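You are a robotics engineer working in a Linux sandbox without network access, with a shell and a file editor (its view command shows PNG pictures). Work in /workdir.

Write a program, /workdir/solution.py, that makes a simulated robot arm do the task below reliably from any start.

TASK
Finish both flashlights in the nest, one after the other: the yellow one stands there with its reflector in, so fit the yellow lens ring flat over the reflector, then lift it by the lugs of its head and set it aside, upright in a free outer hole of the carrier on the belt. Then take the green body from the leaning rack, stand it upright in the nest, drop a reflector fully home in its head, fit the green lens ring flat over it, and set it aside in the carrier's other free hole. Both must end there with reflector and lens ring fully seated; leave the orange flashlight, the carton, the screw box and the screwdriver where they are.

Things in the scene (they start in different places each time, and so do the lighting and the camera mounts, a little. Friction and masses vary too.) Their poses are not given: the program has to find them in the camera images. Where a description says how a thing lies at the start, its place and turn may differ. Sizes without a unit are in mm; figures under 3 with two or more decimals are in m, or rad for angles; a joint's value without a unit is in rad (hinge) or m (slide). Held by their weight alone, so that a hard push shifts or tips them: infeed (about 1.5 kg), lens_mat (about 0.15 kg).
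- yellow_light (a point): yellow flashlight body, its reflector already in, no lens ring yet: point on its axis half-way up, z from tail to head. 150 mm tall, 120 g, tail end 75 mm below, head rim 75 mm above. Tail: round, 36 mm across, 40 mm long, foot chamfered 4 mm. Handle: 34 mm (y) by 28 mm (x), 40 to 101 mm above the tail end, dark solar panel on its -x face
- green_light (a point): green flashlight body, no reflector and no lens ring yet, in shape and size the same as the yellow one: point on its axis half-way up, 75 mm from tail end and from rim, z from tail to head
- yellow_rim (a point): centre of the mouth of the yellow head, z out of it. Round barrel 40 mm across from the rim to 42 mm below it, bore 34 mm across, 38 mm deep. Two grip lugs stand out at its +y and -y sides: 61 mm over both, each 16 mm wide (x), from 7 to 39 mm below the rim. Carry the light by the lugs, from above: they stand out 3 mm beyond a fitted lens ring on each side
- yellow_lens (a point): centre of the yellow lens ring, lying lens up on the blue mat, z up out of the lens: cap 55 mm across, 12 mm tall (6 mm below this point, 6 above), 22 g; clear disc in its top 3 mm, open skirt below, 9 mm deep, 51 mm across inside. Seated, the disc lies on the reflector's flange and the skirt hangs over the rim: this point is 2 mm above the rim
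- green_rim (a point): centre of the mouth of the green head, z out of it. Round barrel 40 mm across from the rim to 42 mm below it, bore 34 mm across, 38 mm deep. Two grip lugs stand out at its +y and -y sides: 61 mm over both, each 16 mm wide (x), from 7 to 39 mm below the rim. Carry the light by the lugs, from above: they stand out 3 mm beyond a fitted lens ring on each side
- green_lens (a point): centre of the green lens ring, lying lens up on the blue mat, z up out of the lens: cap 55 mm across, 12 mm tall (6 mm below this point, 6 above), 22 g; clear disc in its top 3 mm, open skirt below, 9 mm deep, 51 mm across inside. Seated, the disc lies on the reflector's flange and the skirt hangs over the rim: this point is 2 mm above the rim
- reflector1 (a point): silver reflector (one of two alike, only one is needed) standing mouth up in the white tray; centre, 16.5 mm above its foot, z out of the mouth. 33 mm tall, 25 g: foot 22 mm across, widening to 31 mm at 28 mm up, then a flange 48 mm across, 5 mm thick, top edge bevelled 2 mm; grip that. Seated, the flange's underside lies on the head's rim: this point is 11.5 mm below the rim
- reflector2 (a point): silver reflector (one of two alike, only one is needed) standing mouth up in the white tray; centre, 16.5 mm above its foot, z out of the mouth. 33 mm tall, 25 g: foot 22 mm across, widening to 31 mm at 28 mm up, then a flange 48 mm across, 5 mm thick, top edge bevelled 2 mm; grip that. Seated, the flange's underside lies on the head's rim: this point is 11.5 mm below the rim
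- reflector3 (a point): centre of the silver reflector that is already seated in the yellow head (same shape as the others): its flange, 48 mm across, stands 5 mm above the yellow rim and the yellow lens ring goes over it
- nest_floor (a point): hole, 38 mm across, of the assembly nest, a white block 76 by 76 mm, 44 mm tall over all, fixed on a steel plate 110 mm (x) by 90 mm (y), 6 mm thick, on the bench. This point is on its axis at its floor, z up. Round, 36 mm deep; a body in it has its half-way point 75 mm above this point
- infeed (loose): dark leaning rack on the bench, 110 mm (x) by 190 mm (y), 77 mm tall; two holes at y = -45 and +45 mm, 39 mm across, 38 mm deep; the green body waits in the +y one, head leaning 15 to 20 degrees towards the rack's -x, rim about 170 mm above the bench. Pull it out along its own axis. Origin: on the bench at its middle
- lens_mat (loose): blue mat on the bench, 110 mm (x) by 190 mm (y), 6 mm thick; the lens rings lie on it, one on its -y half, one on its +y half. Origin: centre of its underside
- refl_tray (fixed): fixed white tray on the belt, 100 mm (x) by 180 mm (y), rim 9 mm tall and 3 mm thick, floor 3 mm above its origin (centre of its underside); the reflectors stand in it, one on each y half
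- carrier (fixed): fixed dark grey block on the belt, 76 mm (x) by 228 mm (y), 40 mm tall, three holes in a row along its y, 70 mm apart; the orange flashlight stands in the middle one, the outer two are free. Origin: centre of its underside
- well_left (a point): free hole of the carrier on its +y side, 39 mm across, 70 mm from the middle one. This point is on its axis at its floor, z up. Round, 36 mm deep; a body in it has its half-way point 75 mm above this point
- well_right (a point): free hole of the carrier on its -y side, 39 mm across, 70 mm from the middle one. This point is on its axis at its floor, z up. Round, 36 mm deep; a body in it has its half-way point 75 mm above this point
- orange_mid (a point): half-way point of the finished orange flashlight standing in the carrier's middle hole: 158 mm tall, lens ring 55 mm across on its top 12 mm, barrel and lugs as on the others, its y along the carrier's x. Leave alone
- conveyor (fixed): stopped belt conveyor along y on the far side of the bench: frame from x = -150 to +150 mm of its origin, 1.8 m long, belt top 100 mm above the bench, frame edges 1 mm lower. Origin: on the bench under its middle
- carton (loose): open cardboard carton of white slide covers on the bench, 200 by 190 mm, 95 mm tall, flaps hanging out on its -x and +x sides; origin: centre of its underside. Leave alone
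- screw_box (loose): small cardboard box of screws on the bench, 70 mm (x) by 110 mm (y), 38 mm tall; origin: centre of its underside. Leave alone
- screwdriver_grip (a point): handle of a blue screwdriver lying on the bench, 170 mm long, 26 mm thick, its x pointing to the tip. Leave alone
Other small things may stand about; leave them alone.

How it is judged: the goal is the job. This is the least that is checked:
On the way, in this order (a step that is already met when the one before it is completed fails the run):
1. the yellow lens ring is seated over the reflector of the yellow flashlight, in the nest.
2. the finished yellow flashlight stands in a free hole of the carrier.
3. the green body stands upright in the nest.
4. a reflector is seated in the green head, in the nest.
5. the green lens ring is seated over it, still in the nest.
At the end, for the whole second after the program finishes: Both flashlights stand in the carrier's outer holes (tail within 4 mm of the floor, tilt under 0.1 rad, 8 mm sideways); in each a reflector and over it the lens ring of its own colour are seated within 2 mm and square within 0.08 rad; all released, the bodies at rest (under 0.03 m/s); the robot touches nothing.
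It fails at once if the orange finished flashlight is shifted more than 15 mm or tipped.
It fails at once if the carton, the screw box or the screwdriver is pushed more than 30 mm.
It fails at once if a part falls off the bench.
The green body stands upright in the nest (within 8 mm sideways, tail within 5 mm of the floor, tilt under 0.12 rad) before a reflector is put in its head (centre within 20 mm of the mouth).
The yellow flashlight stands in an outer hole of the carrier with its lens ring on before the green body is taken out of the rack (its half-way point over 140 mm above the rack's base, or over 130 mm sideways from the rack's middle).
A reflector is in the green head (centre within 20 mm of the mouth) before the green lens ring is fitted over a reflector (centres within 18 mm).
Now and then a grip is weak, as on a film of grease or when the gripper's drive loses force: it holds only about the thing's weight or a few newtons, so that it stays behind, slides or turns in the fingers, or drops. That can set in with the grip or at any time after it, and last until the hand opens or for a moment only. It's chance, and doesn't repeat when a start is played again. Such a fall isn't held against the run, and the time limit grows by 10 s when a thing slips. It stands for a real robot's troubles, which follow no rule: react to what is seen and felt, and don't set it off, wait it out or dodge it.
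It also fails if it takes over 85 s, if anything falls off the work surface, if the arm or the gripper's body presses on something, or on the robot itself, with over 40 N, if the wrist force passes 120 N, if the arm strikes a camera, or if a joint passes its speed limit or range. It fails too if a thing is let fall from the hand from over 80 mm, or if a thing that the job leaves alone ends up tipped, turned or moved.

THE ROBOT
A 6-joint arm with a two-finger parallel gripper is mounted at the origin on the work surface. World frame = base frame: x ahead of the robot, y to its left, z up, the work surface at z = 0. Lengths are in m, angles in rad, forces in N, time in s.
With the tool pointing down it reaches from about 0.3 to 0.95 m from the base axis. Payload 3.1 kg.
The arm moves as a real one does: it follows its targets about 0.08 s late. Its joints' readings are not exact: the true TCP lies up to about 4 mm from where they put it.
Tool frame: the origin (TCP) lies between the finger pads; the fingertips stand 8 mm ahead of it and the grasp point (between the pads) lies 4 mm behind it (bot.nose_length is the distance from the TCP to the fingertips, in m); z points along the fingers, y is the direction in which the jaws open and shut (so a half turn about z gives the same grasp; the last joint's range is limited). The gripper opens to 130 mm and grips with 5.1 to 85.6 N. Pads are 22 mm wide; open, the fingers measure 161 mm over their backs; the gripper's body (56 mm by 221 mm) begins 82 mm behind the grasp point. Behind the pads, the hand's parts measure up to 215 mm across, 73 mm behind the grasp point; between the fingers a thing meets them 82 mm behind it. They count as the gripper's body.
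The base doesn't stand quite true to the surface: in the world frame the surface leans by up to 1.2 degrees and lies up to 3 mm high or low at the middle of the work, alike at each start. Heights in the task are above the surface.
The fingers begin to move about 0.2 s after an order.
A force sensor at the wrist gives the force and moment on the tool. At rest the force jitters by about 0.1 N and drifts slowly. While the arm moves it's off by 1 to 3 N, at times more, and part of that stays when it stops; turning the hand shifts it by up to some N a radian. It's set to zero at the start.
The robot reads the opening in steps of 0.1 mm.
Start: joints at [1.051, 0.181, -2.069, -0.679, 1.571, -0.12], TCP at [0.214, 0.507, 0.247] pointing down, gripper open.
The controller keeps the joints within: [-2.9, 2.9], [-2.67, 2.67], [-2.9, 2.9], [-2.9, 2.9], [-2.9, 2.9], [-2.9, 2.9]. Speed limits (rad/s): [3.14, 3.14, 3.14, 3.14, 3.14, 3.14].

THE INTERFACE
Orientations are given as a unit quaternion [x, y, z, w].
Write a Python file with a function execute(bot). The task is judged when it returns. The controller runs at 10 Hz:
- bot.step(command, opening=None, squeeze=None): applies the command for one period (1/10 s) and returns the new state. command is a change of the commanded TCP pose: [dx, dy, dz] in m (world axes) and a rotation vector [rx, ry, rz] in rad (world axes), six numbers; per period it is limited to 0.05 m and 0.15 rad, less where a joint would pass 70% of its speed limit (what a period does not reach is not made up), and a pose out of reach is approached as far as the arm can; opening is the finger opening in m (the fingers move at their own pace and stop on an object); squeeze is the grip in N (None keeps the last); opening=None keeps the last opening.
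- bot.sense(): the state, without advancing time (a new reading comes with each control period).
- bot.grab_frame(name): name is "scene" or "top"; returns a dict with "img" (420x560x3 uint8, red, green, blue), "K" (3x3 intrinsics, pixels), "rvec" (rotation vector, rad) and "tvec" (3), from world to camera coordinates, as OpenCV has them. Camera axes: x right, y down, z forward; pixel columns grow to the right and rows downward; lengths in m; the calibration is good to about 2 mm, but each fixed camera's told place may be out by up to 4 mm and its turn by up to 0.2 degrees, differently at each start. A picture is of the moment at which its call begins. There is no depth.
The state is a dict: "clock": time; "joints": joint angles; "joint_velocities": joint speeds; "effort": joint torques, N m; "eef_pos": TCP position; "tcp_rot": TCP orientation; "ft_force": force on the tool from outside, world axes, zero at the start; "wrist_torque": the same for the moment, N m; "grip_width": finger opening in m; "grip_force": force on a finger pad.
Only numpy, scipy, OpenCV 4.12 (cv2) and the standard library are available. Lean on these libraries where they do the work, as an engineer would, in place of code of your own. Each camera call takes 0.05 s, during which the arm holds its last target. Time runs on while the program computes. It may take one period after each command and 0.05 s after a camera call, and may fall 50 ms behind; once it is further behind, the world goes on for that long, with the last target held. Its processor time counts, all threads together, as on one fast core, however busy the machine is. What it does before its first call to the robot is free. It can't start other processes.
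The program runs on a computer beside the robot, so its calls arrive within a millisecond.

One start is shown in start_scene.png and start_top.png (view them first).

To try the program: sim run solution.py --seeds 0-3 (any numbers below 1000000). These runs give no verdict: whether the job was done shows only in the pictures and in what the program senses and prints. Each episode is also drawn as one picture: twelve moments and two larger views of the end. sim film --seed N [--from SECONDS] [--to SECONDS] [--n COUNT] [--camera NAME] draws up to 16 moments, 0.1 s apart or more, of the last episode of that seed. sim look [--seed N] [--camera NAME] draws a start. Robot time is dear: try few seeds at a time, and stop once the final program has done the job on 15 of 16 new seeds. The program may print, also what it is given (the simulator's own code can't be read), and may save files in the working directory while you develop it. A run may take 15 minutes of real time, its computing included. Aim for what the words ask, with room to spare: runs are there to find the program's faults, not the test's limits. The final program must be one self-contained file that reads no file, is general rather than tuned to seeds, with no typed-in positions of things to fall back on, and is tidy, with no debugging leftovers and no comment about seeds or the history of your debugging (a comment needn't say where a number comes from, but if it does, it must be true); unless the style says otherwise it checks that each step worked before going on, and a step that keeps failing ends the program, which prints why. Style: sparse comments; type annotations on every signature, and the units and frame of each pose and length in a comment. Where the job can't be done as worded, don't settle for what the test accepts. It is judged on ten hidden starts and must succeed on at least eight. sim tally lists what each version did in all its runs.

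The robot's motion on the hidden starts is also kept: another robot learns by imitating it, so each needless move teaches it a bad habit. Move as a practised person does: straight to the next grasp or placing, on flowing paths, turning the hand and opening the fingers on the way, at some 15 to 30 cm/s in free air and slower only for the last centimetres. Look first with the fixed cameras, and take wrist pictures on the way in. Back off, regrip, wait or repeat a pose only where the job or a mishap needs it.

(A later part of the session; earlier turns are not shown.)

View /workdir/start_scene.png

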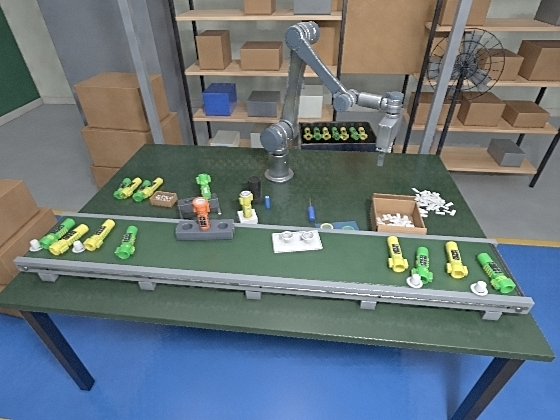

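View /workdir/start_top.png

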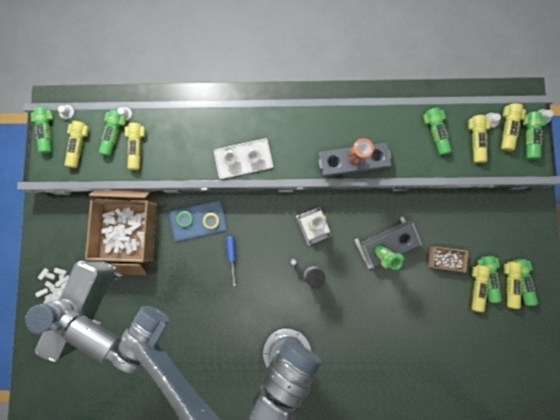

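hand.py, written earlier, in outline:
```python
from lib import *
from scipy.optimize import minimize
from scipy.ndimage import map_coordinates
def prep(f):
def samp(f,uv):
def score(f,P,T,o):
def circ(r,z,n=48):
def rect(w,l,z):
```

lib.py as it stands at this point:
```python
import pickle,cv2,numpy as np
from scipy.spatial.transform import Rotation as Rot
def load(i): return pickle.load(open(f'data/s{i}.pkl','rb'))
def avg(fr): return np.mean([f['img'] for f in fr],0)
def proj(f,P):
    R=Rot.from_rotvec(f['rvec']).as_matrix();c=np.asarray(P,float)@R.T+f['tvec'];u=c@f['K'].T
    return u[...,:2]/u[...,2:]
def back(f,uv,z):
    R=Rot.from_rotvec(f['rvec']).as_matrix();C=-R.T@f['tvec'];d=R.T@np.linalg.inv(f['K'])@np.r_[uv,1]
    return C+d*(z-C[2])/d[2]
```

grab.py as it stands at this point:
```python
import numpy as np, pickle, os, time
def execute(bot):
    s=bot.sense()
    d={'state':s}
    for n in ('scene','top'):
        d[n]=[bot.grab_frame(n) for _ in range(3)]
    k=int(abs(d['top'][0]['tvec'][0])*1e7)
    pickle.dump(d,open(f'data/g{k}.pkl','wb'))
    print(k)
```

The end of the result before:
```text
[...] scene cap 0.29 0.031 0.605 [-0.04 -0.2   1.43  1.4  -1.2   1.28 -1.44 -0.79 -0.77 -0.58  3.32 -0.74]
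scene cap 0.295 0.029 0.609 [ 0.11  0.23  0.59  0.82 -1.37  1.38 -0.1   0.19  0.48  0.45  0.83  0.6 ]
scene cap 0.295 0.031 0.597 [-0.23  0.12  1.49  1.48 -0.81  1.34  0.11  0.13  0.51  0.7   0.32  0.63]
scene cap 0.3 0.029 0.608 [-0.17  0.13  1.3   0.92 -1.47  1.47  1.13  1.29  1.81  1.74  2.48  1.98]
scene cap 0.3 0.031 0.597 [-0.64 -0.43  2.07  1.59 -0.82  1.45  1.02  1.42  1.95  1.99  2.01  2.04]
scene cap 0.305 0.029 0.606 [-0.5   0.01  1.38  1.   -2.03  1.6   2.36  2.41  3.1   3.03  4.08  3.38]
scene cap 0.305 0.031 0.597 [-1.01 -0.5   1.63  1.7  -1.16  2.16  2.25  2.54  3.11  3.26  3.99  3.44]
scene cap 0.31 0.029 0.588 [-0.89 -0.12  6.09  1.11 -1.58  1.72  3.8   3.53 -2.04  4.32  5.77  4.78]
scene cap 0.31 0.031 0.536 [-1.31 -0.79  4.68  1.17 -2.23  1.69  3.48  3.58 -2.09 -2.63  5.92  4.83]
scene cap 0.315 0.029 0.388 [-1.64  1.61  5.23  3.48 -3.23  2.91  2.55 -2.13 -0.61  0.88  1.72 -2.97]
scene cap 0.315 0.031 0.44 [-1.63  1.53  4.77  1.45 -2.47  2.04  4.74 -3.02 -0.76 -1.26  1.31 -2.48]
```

```bash
cd /workdir; python3 - <<'E'
from hand import *
T=[]
for s in sh:
    f=s['top'][0];R=Rot.from_quat(s['state']['tcp_rot']);p=s['state']['eef_pos']
    u=proj(f,p+[0,0,.2]);k=6
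    M=np.array([[k,0,350-k*u[0]],[0,k,350-k*u[1]]]);im=cv2.warpAffine(f['img'][...,::-1].copy(),M,(700,700),flags=cv2.INTER_CUBIC)
    for mod in(rect(.028,.1105,-.199),circ(.028,-.292,24),rect(.028,.1105,-.086)):
        for q in proj(f,R.apply(mod[0])+p)[::2]:
            q=M@np.r_[q+[-.5,-1],1];cv2.circle(im,tuple(q.round().astype(int)),1,(0,0,255),-1)
    T.append(im)
cv2.imwrite('t.png',np.vstack([np.hstack(T[:3]),np.hstack(T[3:])]))
E
```

View /workdir/t.png

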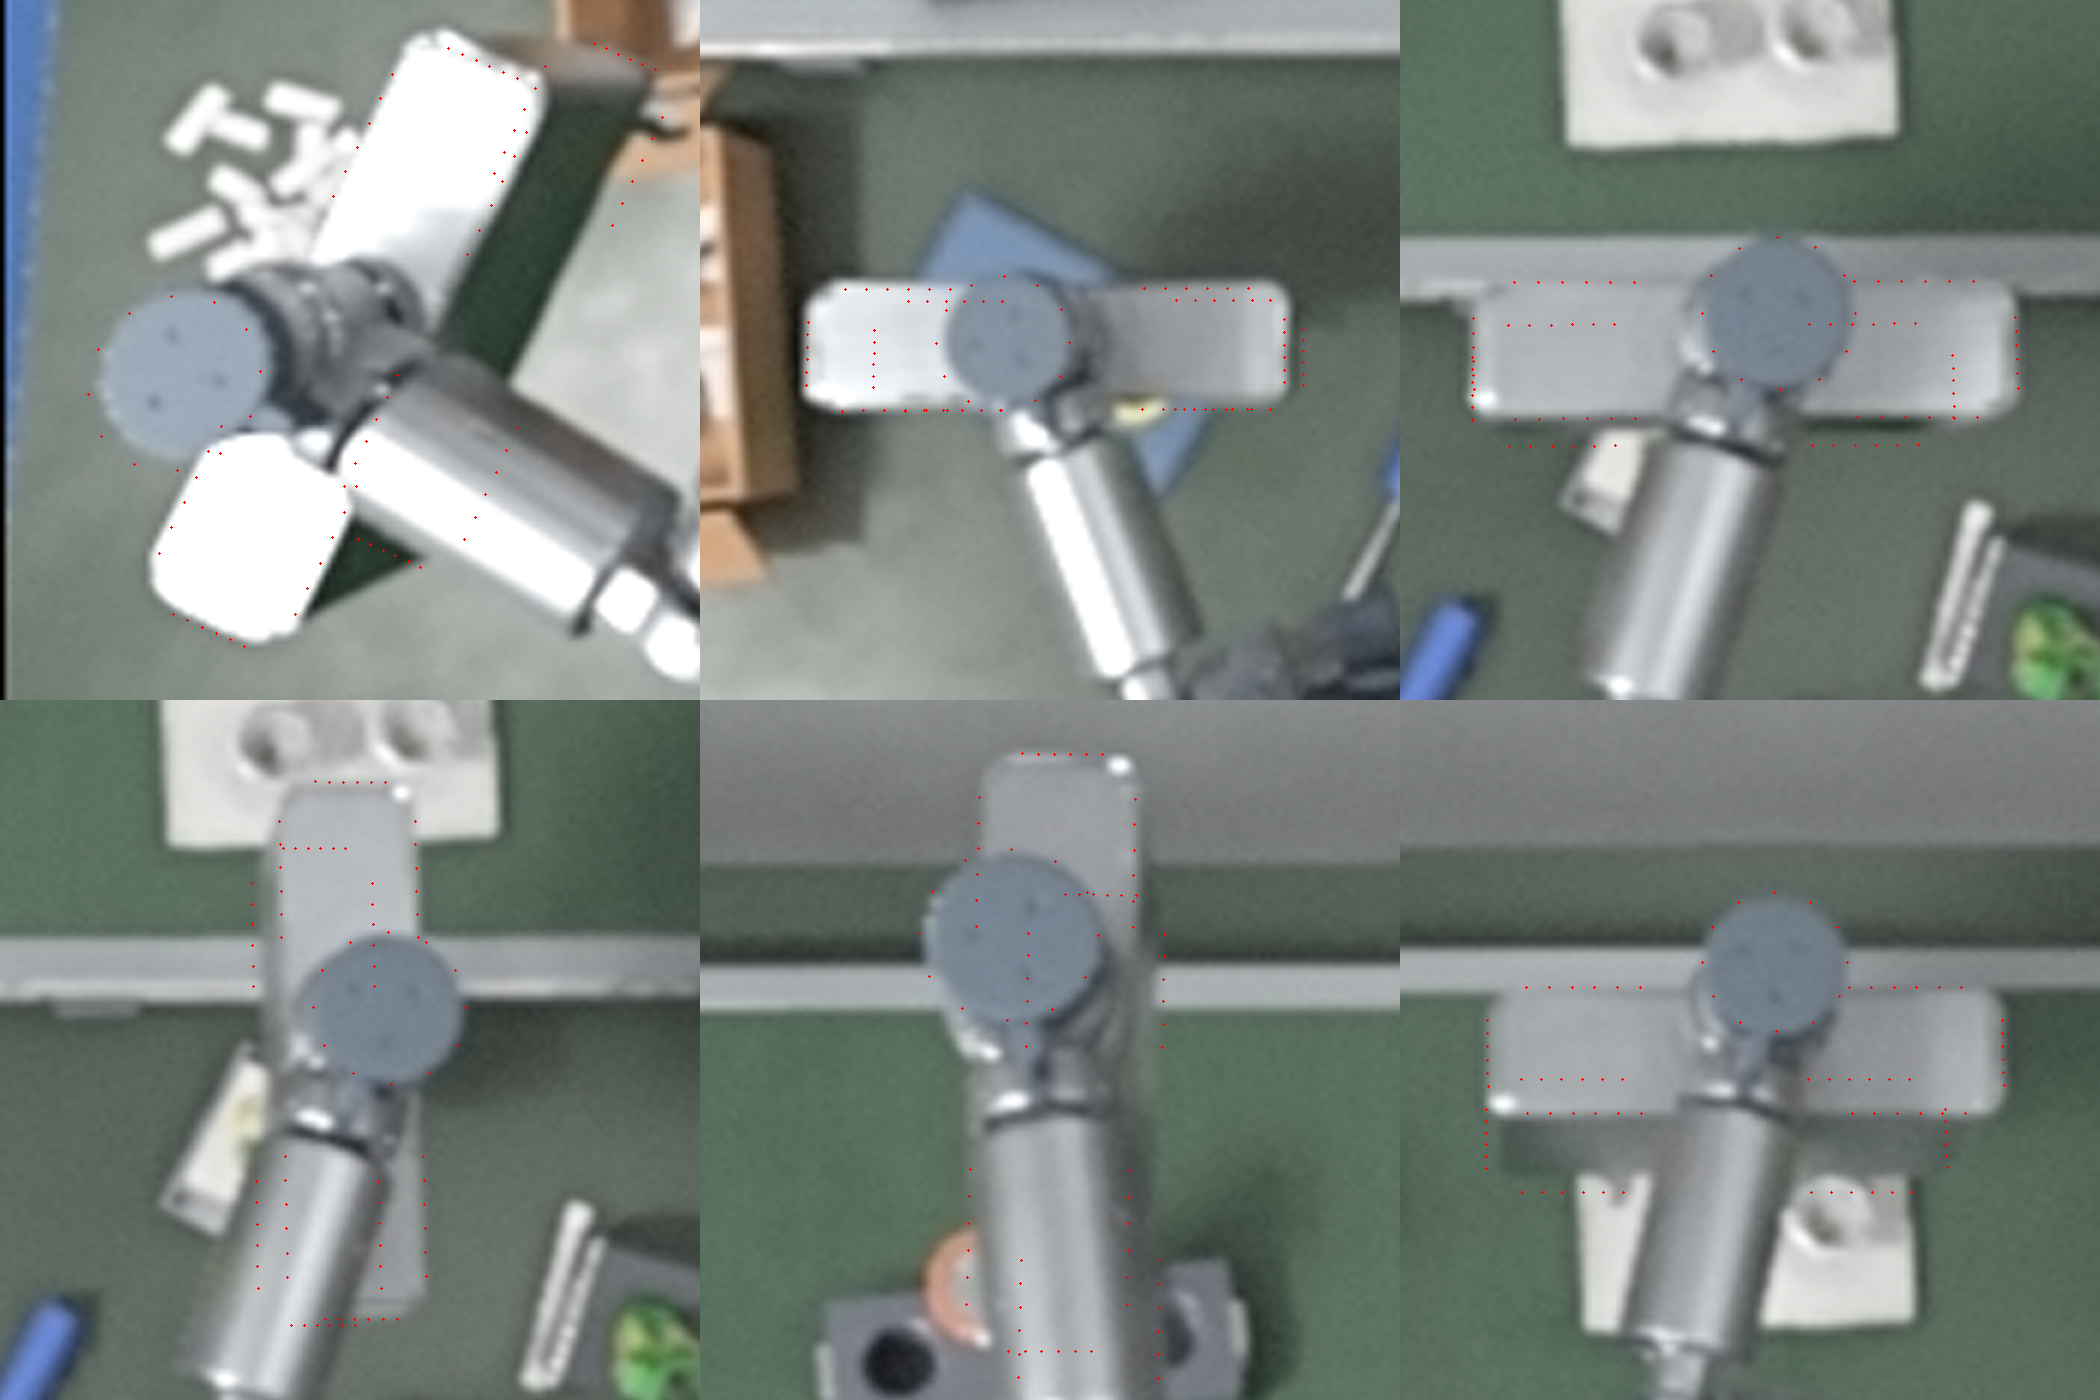

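```bash
cd /workdir; sim run grab.py --seeds 12-29 > o.txt; python3 - <<'E'
import re,os
t=open('o.txt').read()
for s,k in re.findall(r'seed (\d+):.*?printed:\s+(\d+)',t,re.S):
    os.rename(f'data/g{k}.pkl',f'data/s{s}.pkl')
from lib import *
T=[]
for i in range(12,30):
    d=load(i);T.append(cv2.resize(d['top'][0]['img'][100:320,110:470,::-1],None,fx=1.4,fy=1.4,interpolation=cv2.INTER_CUBIC))
T+=[T[0]*0]*2
cv2.imwrite('t.png',np.vstack([np.hstack(T[i:i+4]) for i in range(0,20,4)]))
E
```

View /workdir/t.png

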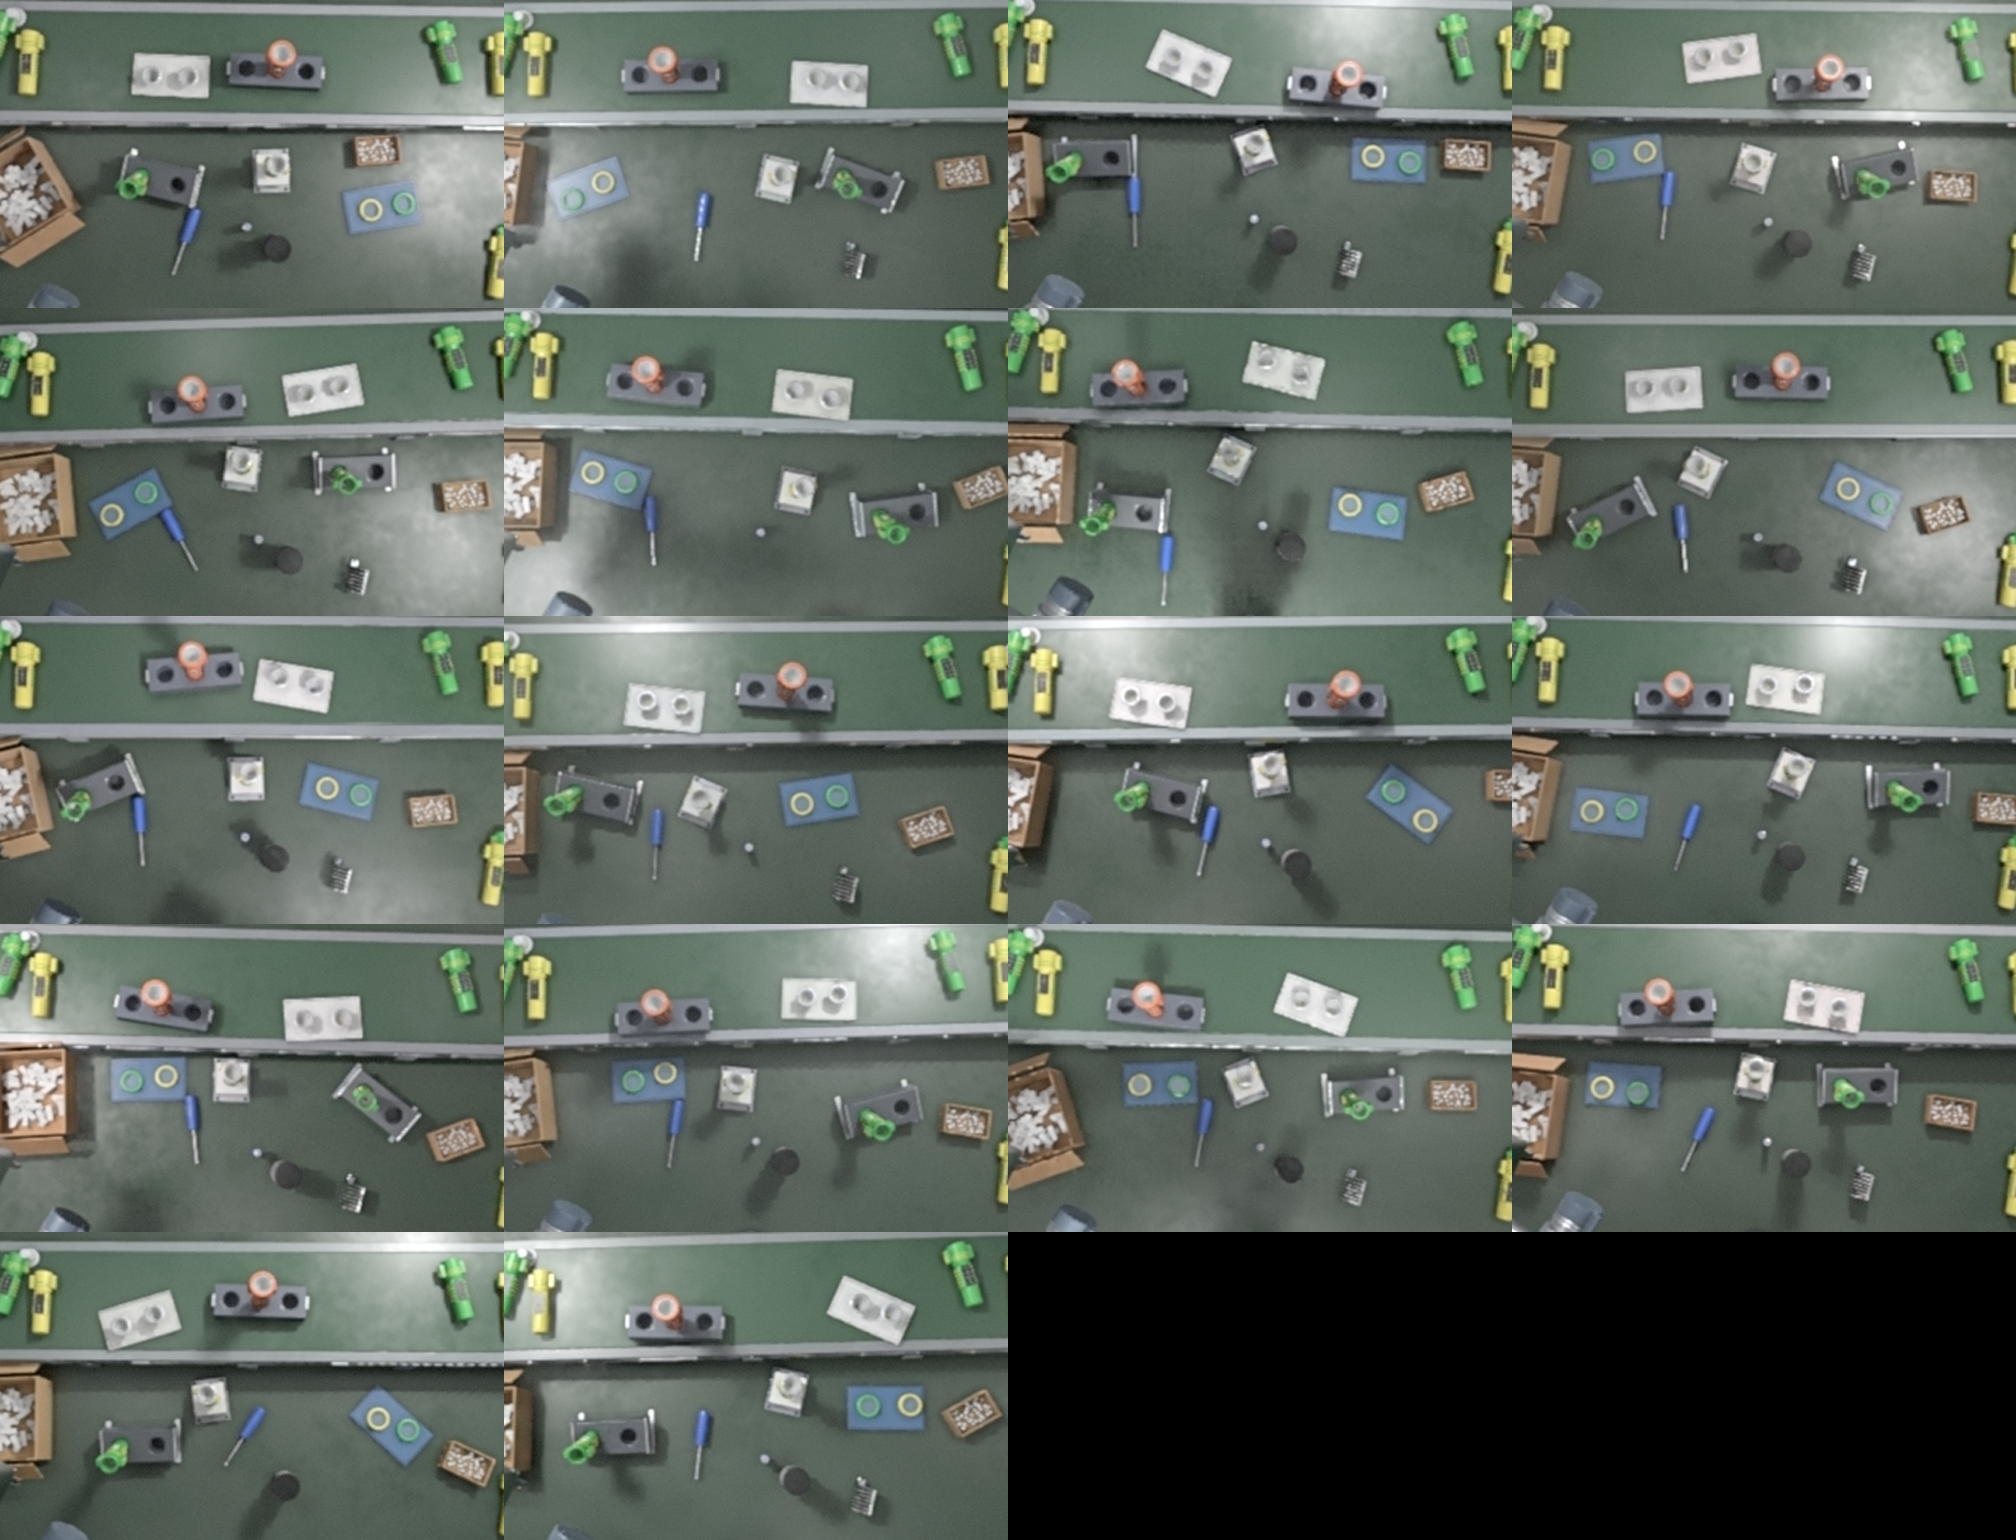

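```bash
cd /workdir; cat > v1.py <<'E'
from __future__ import annotations

from dataclasses import dataclass, field
from typing import Any, Callable, Sequence

import cv2
import numpy as np
from scipy.optimize import least_squares
from scipy.spatial.transform import Rotation

Array = np.ndarray
cv2.setNumThreads(1)

# Lengths are in m, angles in rad, forces in N. Unless a comment says otherwise, poses are in the
# bench frame: the base frame tilted and lifted so that the bench top is z = 0.
BENCH_TILT = Rotation.from_rotvec([-0.0085, 0.0108, 0.0])  # bench to base frame, measured by touch
BENCH_LIFT = np.array([0.0, 0.0, 0.0019])  # m, bench origin in the base frame, measured by touch
UP = np.array([0.0, 0.0, 1.0])

BELT = 0.100  # m, heights above the bench
RING_TOP = 0.018
NEST_TOP, NEST_FLOOR = 0.044, 0.008
WELL_TOP, WELL_FLOOR = 0.140, 0.104
FLANGE_TOP = 0.136
BODY_LENGTH = 0.150  # m

MAP_STEP = 0.003  # m per cell of the plan views
MAP_X = np.arange(0.18, 0.90, MAP_STEP)  # m, the part of the bench that is searched
MAP_Y = np.arange(-0.62, 0.62, MAP_STEP)
GRID_X, GRID_Y = np.meshgrid(MAP_X, MAP_Y, indexing="ij")
WORK_AREA = np.abs(GRID_Y) < 0.47


class Failure(Exception):
    """A step that cannot be completed."""


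class View:
    """A picture with its camera pose in the bench frame."""

    def __init__(self, frames: Sequence[dict[str, Any]]) -> None:
        self.img = np.mean([f["img"] for f in frames], axis=0, dtype=np.float32)
        to_camera = Rotation.from_rotvec(np.ravel(frames[0]["rvec"]))
        self.rot = (to_camera * BENCH_TILT).as_matrix()
        self.shift = to_camera.apply(BENCH_LIFT) + np.ravel(frames[0]["tvec"])
        self.k = np.asarray(frames[0]["K"])
        self.eye = -self.rot.T @ self.shift

    def project(self, points: Array) -> Array:
        """Bench points (m) to pixels."""
        h = (points @ self.rot.T + self.shift) @ self.k.T
        return h[..., :2] / h[..., 2:]

    def sample(self, pixels: Array) -> Array:
        """Colours at a 2-D array of pixel positions."""
        return cv2.remap(self.img, pixels.astype(np.float32), None, cv2.INTER_CUBIC, borderMode=cv2.BORDER_REPLICATE)

    def plan(self, height: float) -> Array:
        """The picture laid on the map grid at a height (m)."""
        cells = np.array([[0, MAP_STEP, MAP_X[0]], [MAP_STEP, 0, MAP_Y[0]], [0, 0, height], [0, 0, 1]])
        warp = self.k @ np.c_[self.rot, self.shift] @ cells
        return cv2.warpPerspective(self.img, warp, GRID_X.shape[::-1], flags=cv2.INTER_LINEAR | cv2.WARP_INVERSE_MAP)


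def yellowness(rgb: Array) -> Array:
    return np.minimum(rgb[..., 0], rgb[..., 1]) - rgb[..., 2]


def greenness(rgb: Array) -> Array:
    return rgb[..., 1] - (rgb[..., 0] + rgb[..., 2]) / 2


def redness(rgb: Array) -> Array:
    return rgb[..., 0] - rgb[..., 1]


def blueness(rgb: Array) -> Array:
    return rgb[..., 2] - rgb[..., 0]


def band_mean(plane: Array, inner: float, outer: float) -> Array:
    """Mean of a plan view over the band between two radii (m) round each cell."""
    n = int(outer / MAP_STEP) + 1
    r = np.hypot(*np.mgrid[-n:n + 1, -n:n + 1]) * MAP_STEP
    kernel = ((r >= inner) & (r <= outer)).astype(np.float32)
    return cv2.filter2D(plane.astype(np.float32), -1, kernel / kernel.sum())


def peak(score: Array, allowed: Array) -> tuple[Array, float]:
    """Place (x, y in m) and value of the best allowed cell."""
    i, j = np.unravel_index(np.argmax(np.where(allowed, score, -np.inf)), score.shape)
    return np.array([MAP_X[i], MAP_Y[j]]), float(score[i, j])


def distance_to(xy: Array) -> Array:
    """Distance (m) of each map cell from a place (m)."""
    return np.hypot(GRID_X - xy[0], GRID_Y - xy[1])


def belt_edge(top: View) -> float:
    """x (m) of the conveyor's near edge, from its two light frame strips."""
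    profile = np.median(top.plan(BELT).min(axis=2), axis=1)
    rise = np.gradient(profile)
    span = round(0.300 / MAP_STEP)
    return float(MAP_X[np.argmax(np.minimum(rise[:-span], -rise[span:]))])
E
cat > c1.py <<'E'
from lib import *
from v1 import *
import time
out={}
for i in range(30):
    d=load(i);top=View(d['top']);t0=time.time()
    e=belt_edge(top)
    bench=WORK_AREA&(GRID_X<e);belt=WORK_AREA&(GRID_X>e)
    p=top.plan(RING_TOP);mat=band_mean(blueness(p)>15,.032,.040)
    r={}
    for n,f in(('y',yellowness),('g',greenness)):
        c=f(p);s=band_mean(c,.020,.027)-np.maximum(band_mean(c,0,.015),band_mean(c,.032,.038))
        r[n]=peak(s,bench&(mat>.3))
    p=top.plan(.262);c=redness(p);r['o']=peak(band_mean(c,.019,.027)-band_mean(c,0,.014),belt)
    p=top.plan(.044);c=p.min(2);r['n']=peak(band_mean(c,0,.04)-band_mean(c,.075,.09)-3*np.maximum(0,band_mean(redness(p),0,.1)),bench&(GRID_X<e-.04))
    p=top.plan(.17);c=greenness(p);r['b']=peak(band_mean(c,0,.024),bench&(distance_to(r['g'][0])>.1))
    p=top.plan(.105);c=p.min(2);r['t']=peak(band_mean(c,0,.06)-band_mean(c,.1,.115),belt&(np.abs(GRID_X-e-.15)<.11))
    print(i,round(e,3),{k:(v[0].round(2).tolist(),round(v[1])) for k,v in r.items()},round(time.time()-t0,2));out[i]=r
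pickle.dump(out,open('data/coarse.pkl','wb'))
def crop(v,P,k,w,h):
    u=v.project(np.array(P));M=np.array([[k,0,w/2-k*u[0]],[0,k,h/2-k*u[1]]]);return cv2.warpAffine(v.img[...,::-1].copy(),M,(w,h),flags=cv2.INTER_CUBIC).clip(0,255).astype(np.uint8)
rows=[]
for i in range(12):
    d=load(i);T=View(d['top']);S=View(d['scene']);r=out[i]
    rows.append(np.hstack([crop(T,[*r['n'][0],.08],6,270,280),crop(S,[*r['n'][0],.1],6,160,280),crop(T,[*r['b'][0],.17],6,240,280),crop(S,[*r['b'][0],.11],6,150,280),crop(T,[*r['t'][0],.12],4,250,280)]))
cv2.imwrite('t.png',np.hstack([np.vstack(rows[:6]),np.vstack(rows[6:])]))
E
python3 c1.py
```

View /workdir/t.png

```text
0 0.555 {'y': ([0.38, 0.22], 27), 'g': ([0.4, 0.31], 15), 'o': ([0.62, 0.22], 41), 'n': ([0.47, -0.1], 106), 'b': ([0.33, -0.29], 44), 't': ([0.69, -0.13], 100)} 0.38
1 0.546 {'y': ([0.43, 0.36], 30), 'g': ([0.43, 0.27], 15), 'o': ([0.65, -0.08], 44), 'n': ([0.41, 0.06], 84), 'b': ([0.3, -0.3], 44), 't': ([0.64, 0.21], 91)} 0.38
2 0.561 {'y': ([0.43, 0.34], 33), 'g': ([0.4, 0.44], 17), 'o': ([0.62, 0.26], 36), 'n': ([0.46, 0.1], 103), 'b': ([0.36, -0.21], 40), 't': ([0.66, -0.09], 87)} 0.38
3 0.558 {'y': ([0.49, 0.21], 35), 'g': ([0.5, 0.29], 16), 'o': ([0.68, -0.11], 36), 'n': ([0.42, -0.12], 103), 'b': ([0.43, -0.3], 46), 't': ([0.65, 0.2], 72)} 0.37
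4 0.546 {'y': ([0.35, 0.29], 31), 'g': ([0.38, 0.37], 18), 'o': ([0.7, 0.07], 39), 'n': ([0.46, 0.03], 102), 'b': ([0.4, -0.13], 33), 't': ([0.66, -0.17], 83)} 0.38
5 0.549 {'y': ([0.41, -0.29], 37), 'g': ([0.45, -0.18], 18), 'o': ([0.61, -0.27], 39), 'n': ([0.42, 0.09], 105), 'b': ([0.36, 0.35], 38), 't': ([0.64, 0.27], 94)} 0.38
6 0.549 {'y': ([0.39, -0.34], 31), 'g': ([0.41, -0.43], 18), 'o': ([0.64, 0.16], 37), 'n': ([0.47, -0.04], 89), 'b': ([0.35, 0.38], 45), 't': ([0.65, -0.22], 82)} 0.39
7 0.555 {'y': ([0.37, 0.26], 34), 'g': ([0.39, 0.35], 17), 'o': ([0.63, -0.45], 36), 'n': ([0.47, 0.09], 99), 'b': ([0.37, -0.24], 44), 't': ([0.64, -0.23], 93)} 0.39
8 0.549 {'y': ([0.35, -0.35], 35), 'g': ([0.37, -0.26], 18), 'o': ([0.64, 0.25], 41), 'n': ([0.46, -0.02], 102), 'b': ([0.39, 0.37], 46), 't': ([0.68, -0.11], 84)} 0.38
9 0.555 {'y': ([0.38, -0.25], 33), 'g': ([0.35, -0.33], 19), 'o': ([0.63, 0.25], 37), 'n': ([0.47, -0.12], 99), 'b': ([0.43, 0.24], 40), 't': ([0.69, -0.17], 88)} 0.38
10 0.552 {'y': ([0.4, 0.24], 27), 'g': ([0.42, 0.34], 14), 'o': ([0.66, -0.13], 43), 'n': ([0.44, 0.09], 85), 'b': ([0.42, -0.18], 36), 't': ([0.67, 0.12], 89)} 0.39
11 0.546 {'y': ([0.37, -0.33], 33), 'g': ([0.38, -0.23], 18), 'o': ([0.67, 0.18], 42), 'n': ([0.44, 0.09], 106), 'b': ([0.33, 0.35], 52), 't': ([0.67, -0.21], 86)} 0.38
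12 0.555 {'y': ([0.35, -0.33], 32), 'g': ([0.37, -0.42], 16), 'o': ([0.63, -0.45], 36), 'n': ([0.46, -0.09], 89), 'b': ([0.4, 0.24], 47), 't': ([0.68, 0.16], 84)} 0.38
13 0.561 {'y': ([0.42, 0.36], 27), 'g': ([0.38, 0.45], 12), 'o': ([0.66, 0.18], 34), 'n': ([0.42, -0.07], 98), 'b': ([0.39, -0.22], 37), 't': ([0.64, -0.2], 89)} 0.38
14 0.555 {'y': ([0.47, -0.32], 34), 'g': ([0.45, -0.42], 18), 'o': ([0.63, -0.45], 35), 'n': ([0.48, -0.02], 102), 'b': ([0.41, 0.41], 51), 't': ([0.68, 0.15], 84)} 0.38
15 0.555 {'y': ([0.48, 0.3], 28), 'g': ([0.46, 0.4], 17), 'o': ([0.63, -0.45], 35), 'n': ([0.46, 0.01], 87), 'b': ([0.39, -0.25], 43), 't': ([0.7, 0.1], 81)} 0.38
16 0.552 {'y': ([0.38, 0.35], 31), 'g': ([0.43, 0.26], 18), 'o': ([0.63, -0.46], 38), 'n': ([0.47, 0.01], 93), 'b': ([0.43, -0.22], 37), 't': ([0.66, -0.19], 82)} 0.38
17 0.546 {'y': ([0.44, 0.41], 31), 'g': ([0.42, 0.32], 15), 'o': ([0.64, 0.24], 37), 'n': ([0.41, -0.11], 99), 'b': ([0.32, -0.3], 51), 't': ([0.63, -0.14], 84)} 0.38
18 0.552 {'y': ([0.37, -0.24], 34), 'g': ([0.35, -0.33], 20), 'o': ([0.62, 0.28], 38), 'n': ([0.47, 0.06], 86), 'b': ([0.3, 0.36], 51), 't': ([0.69, -0.06], 92)} 0.39
19 0.552 {'y': ([0.43, -0.25], 31), 'g': ([0.4, -0.33], 15), 'o': ([0.64, -0.45], 37), 'n': ([0.47, 0.12], 99), 'b': ([0.31, 0.36], 40), 't': ([0.67, 0.21], 72)} 0.39
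20 0.552 {'y': ([0.43, -0.24], 32), 'g': ([0.41, -0.33], 16), 'o': ([0.7, 0.09], 41), 'n': ([0.44, -0.03], 107), 'b': ([0.38, 0.35], 37), 't': ([0.68, -0.15], 93)} 0.39
21 0.561 {'y': ([0.41, -0.16], 31), 'g': ([0.43, -0.25], 18), 'o': ([0.64, -0.44], 35), 'n': ([0.44, 0.09], 85), 'b': ([0.42, 0.39], 46), 't': ([0.64, 0.18], 58)} 0.39
22 0.555 {'y': ([0.36, -0.42], 37), 'g': ([0.43, -0.34], 20), 'o': ([0.63, -0.19], 38), 'n': ([0.48, -0.03], 103), 'b': ([0.41, 0.27], 47), 't': ([0.63, 0.24], 71)} 0.38
23 0.555 {'y': ([0.36, 0.41], 30), 'g': ([0.37, 0.32], 18), 'o': ([0.64, -0.45], 38), 'n': ([0.47, -0.1], 98), 'b': ([0.39, -0.35], 49), 't': ([0.65, -0.07], 61)} 0.38
24 0.552 {'y': ([0.49, 0.21], 32), 'g': ([0.47, 0.3], 16), 'o': ([0.63, 0.21], 37), 'n': ([0.47, 0.06], 99), 'b': ([0.43, -0.25], 30), 't': ([0.62, -0.17], 105)} 0.38
25 0.552 {'y': ([0.49, 0.21], 26), 'g': ([0.47, 0.29], 16), 'o': ([0.63, -0.45], 37), 'n': ([0.45, 0.02], 93), 'b': ([0.33, -0.3], 48), 't': ([0.63, -0.18], 55)} 0.38
26 0.546 {'y': ([0.46, 0.29], 24), 'g': ([0.46, 0.19], 12), 'o': ([0.62, 0.23], 42), 'n': ([0.46, 0.02], 103), 'b': ([0.4, -0.24], 39), 't': ([0.65, -0.15], 89)} 0.39
27 0.561 {'y': ([0.44, 0.39], 35), 'g': ([0.43, 0.3], 15), 'o': ([0.64, -0.45], 36), 'n': ([0.48, 0.0], 107), 'b': ([0.43, -0.19], 45), 't': ([0.64, -0.16], 77)} 0.39
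28 0.555 {'y': ([0.42, -0.33], 34), 'g': ([0.4, -0.4], 19), 'o': ([0.64, -0.45], 37), 'n': ([0.47, 0.09], 106), 'b': ([0.33, 0.29], 53), 't': ([0.64, 0.27], 81)} 0.39
29 0.555 {'y': ([0.43, -0.39], 37), 'g': ([0.43, -0.28], 20), 'o': ([0.64, -0.45], 36), 'n': ([0.47, -0.08], 113), 'b': ([0.34, 0.38], 51), 't': ([0.65, -0.28], 95)} 0.38
```

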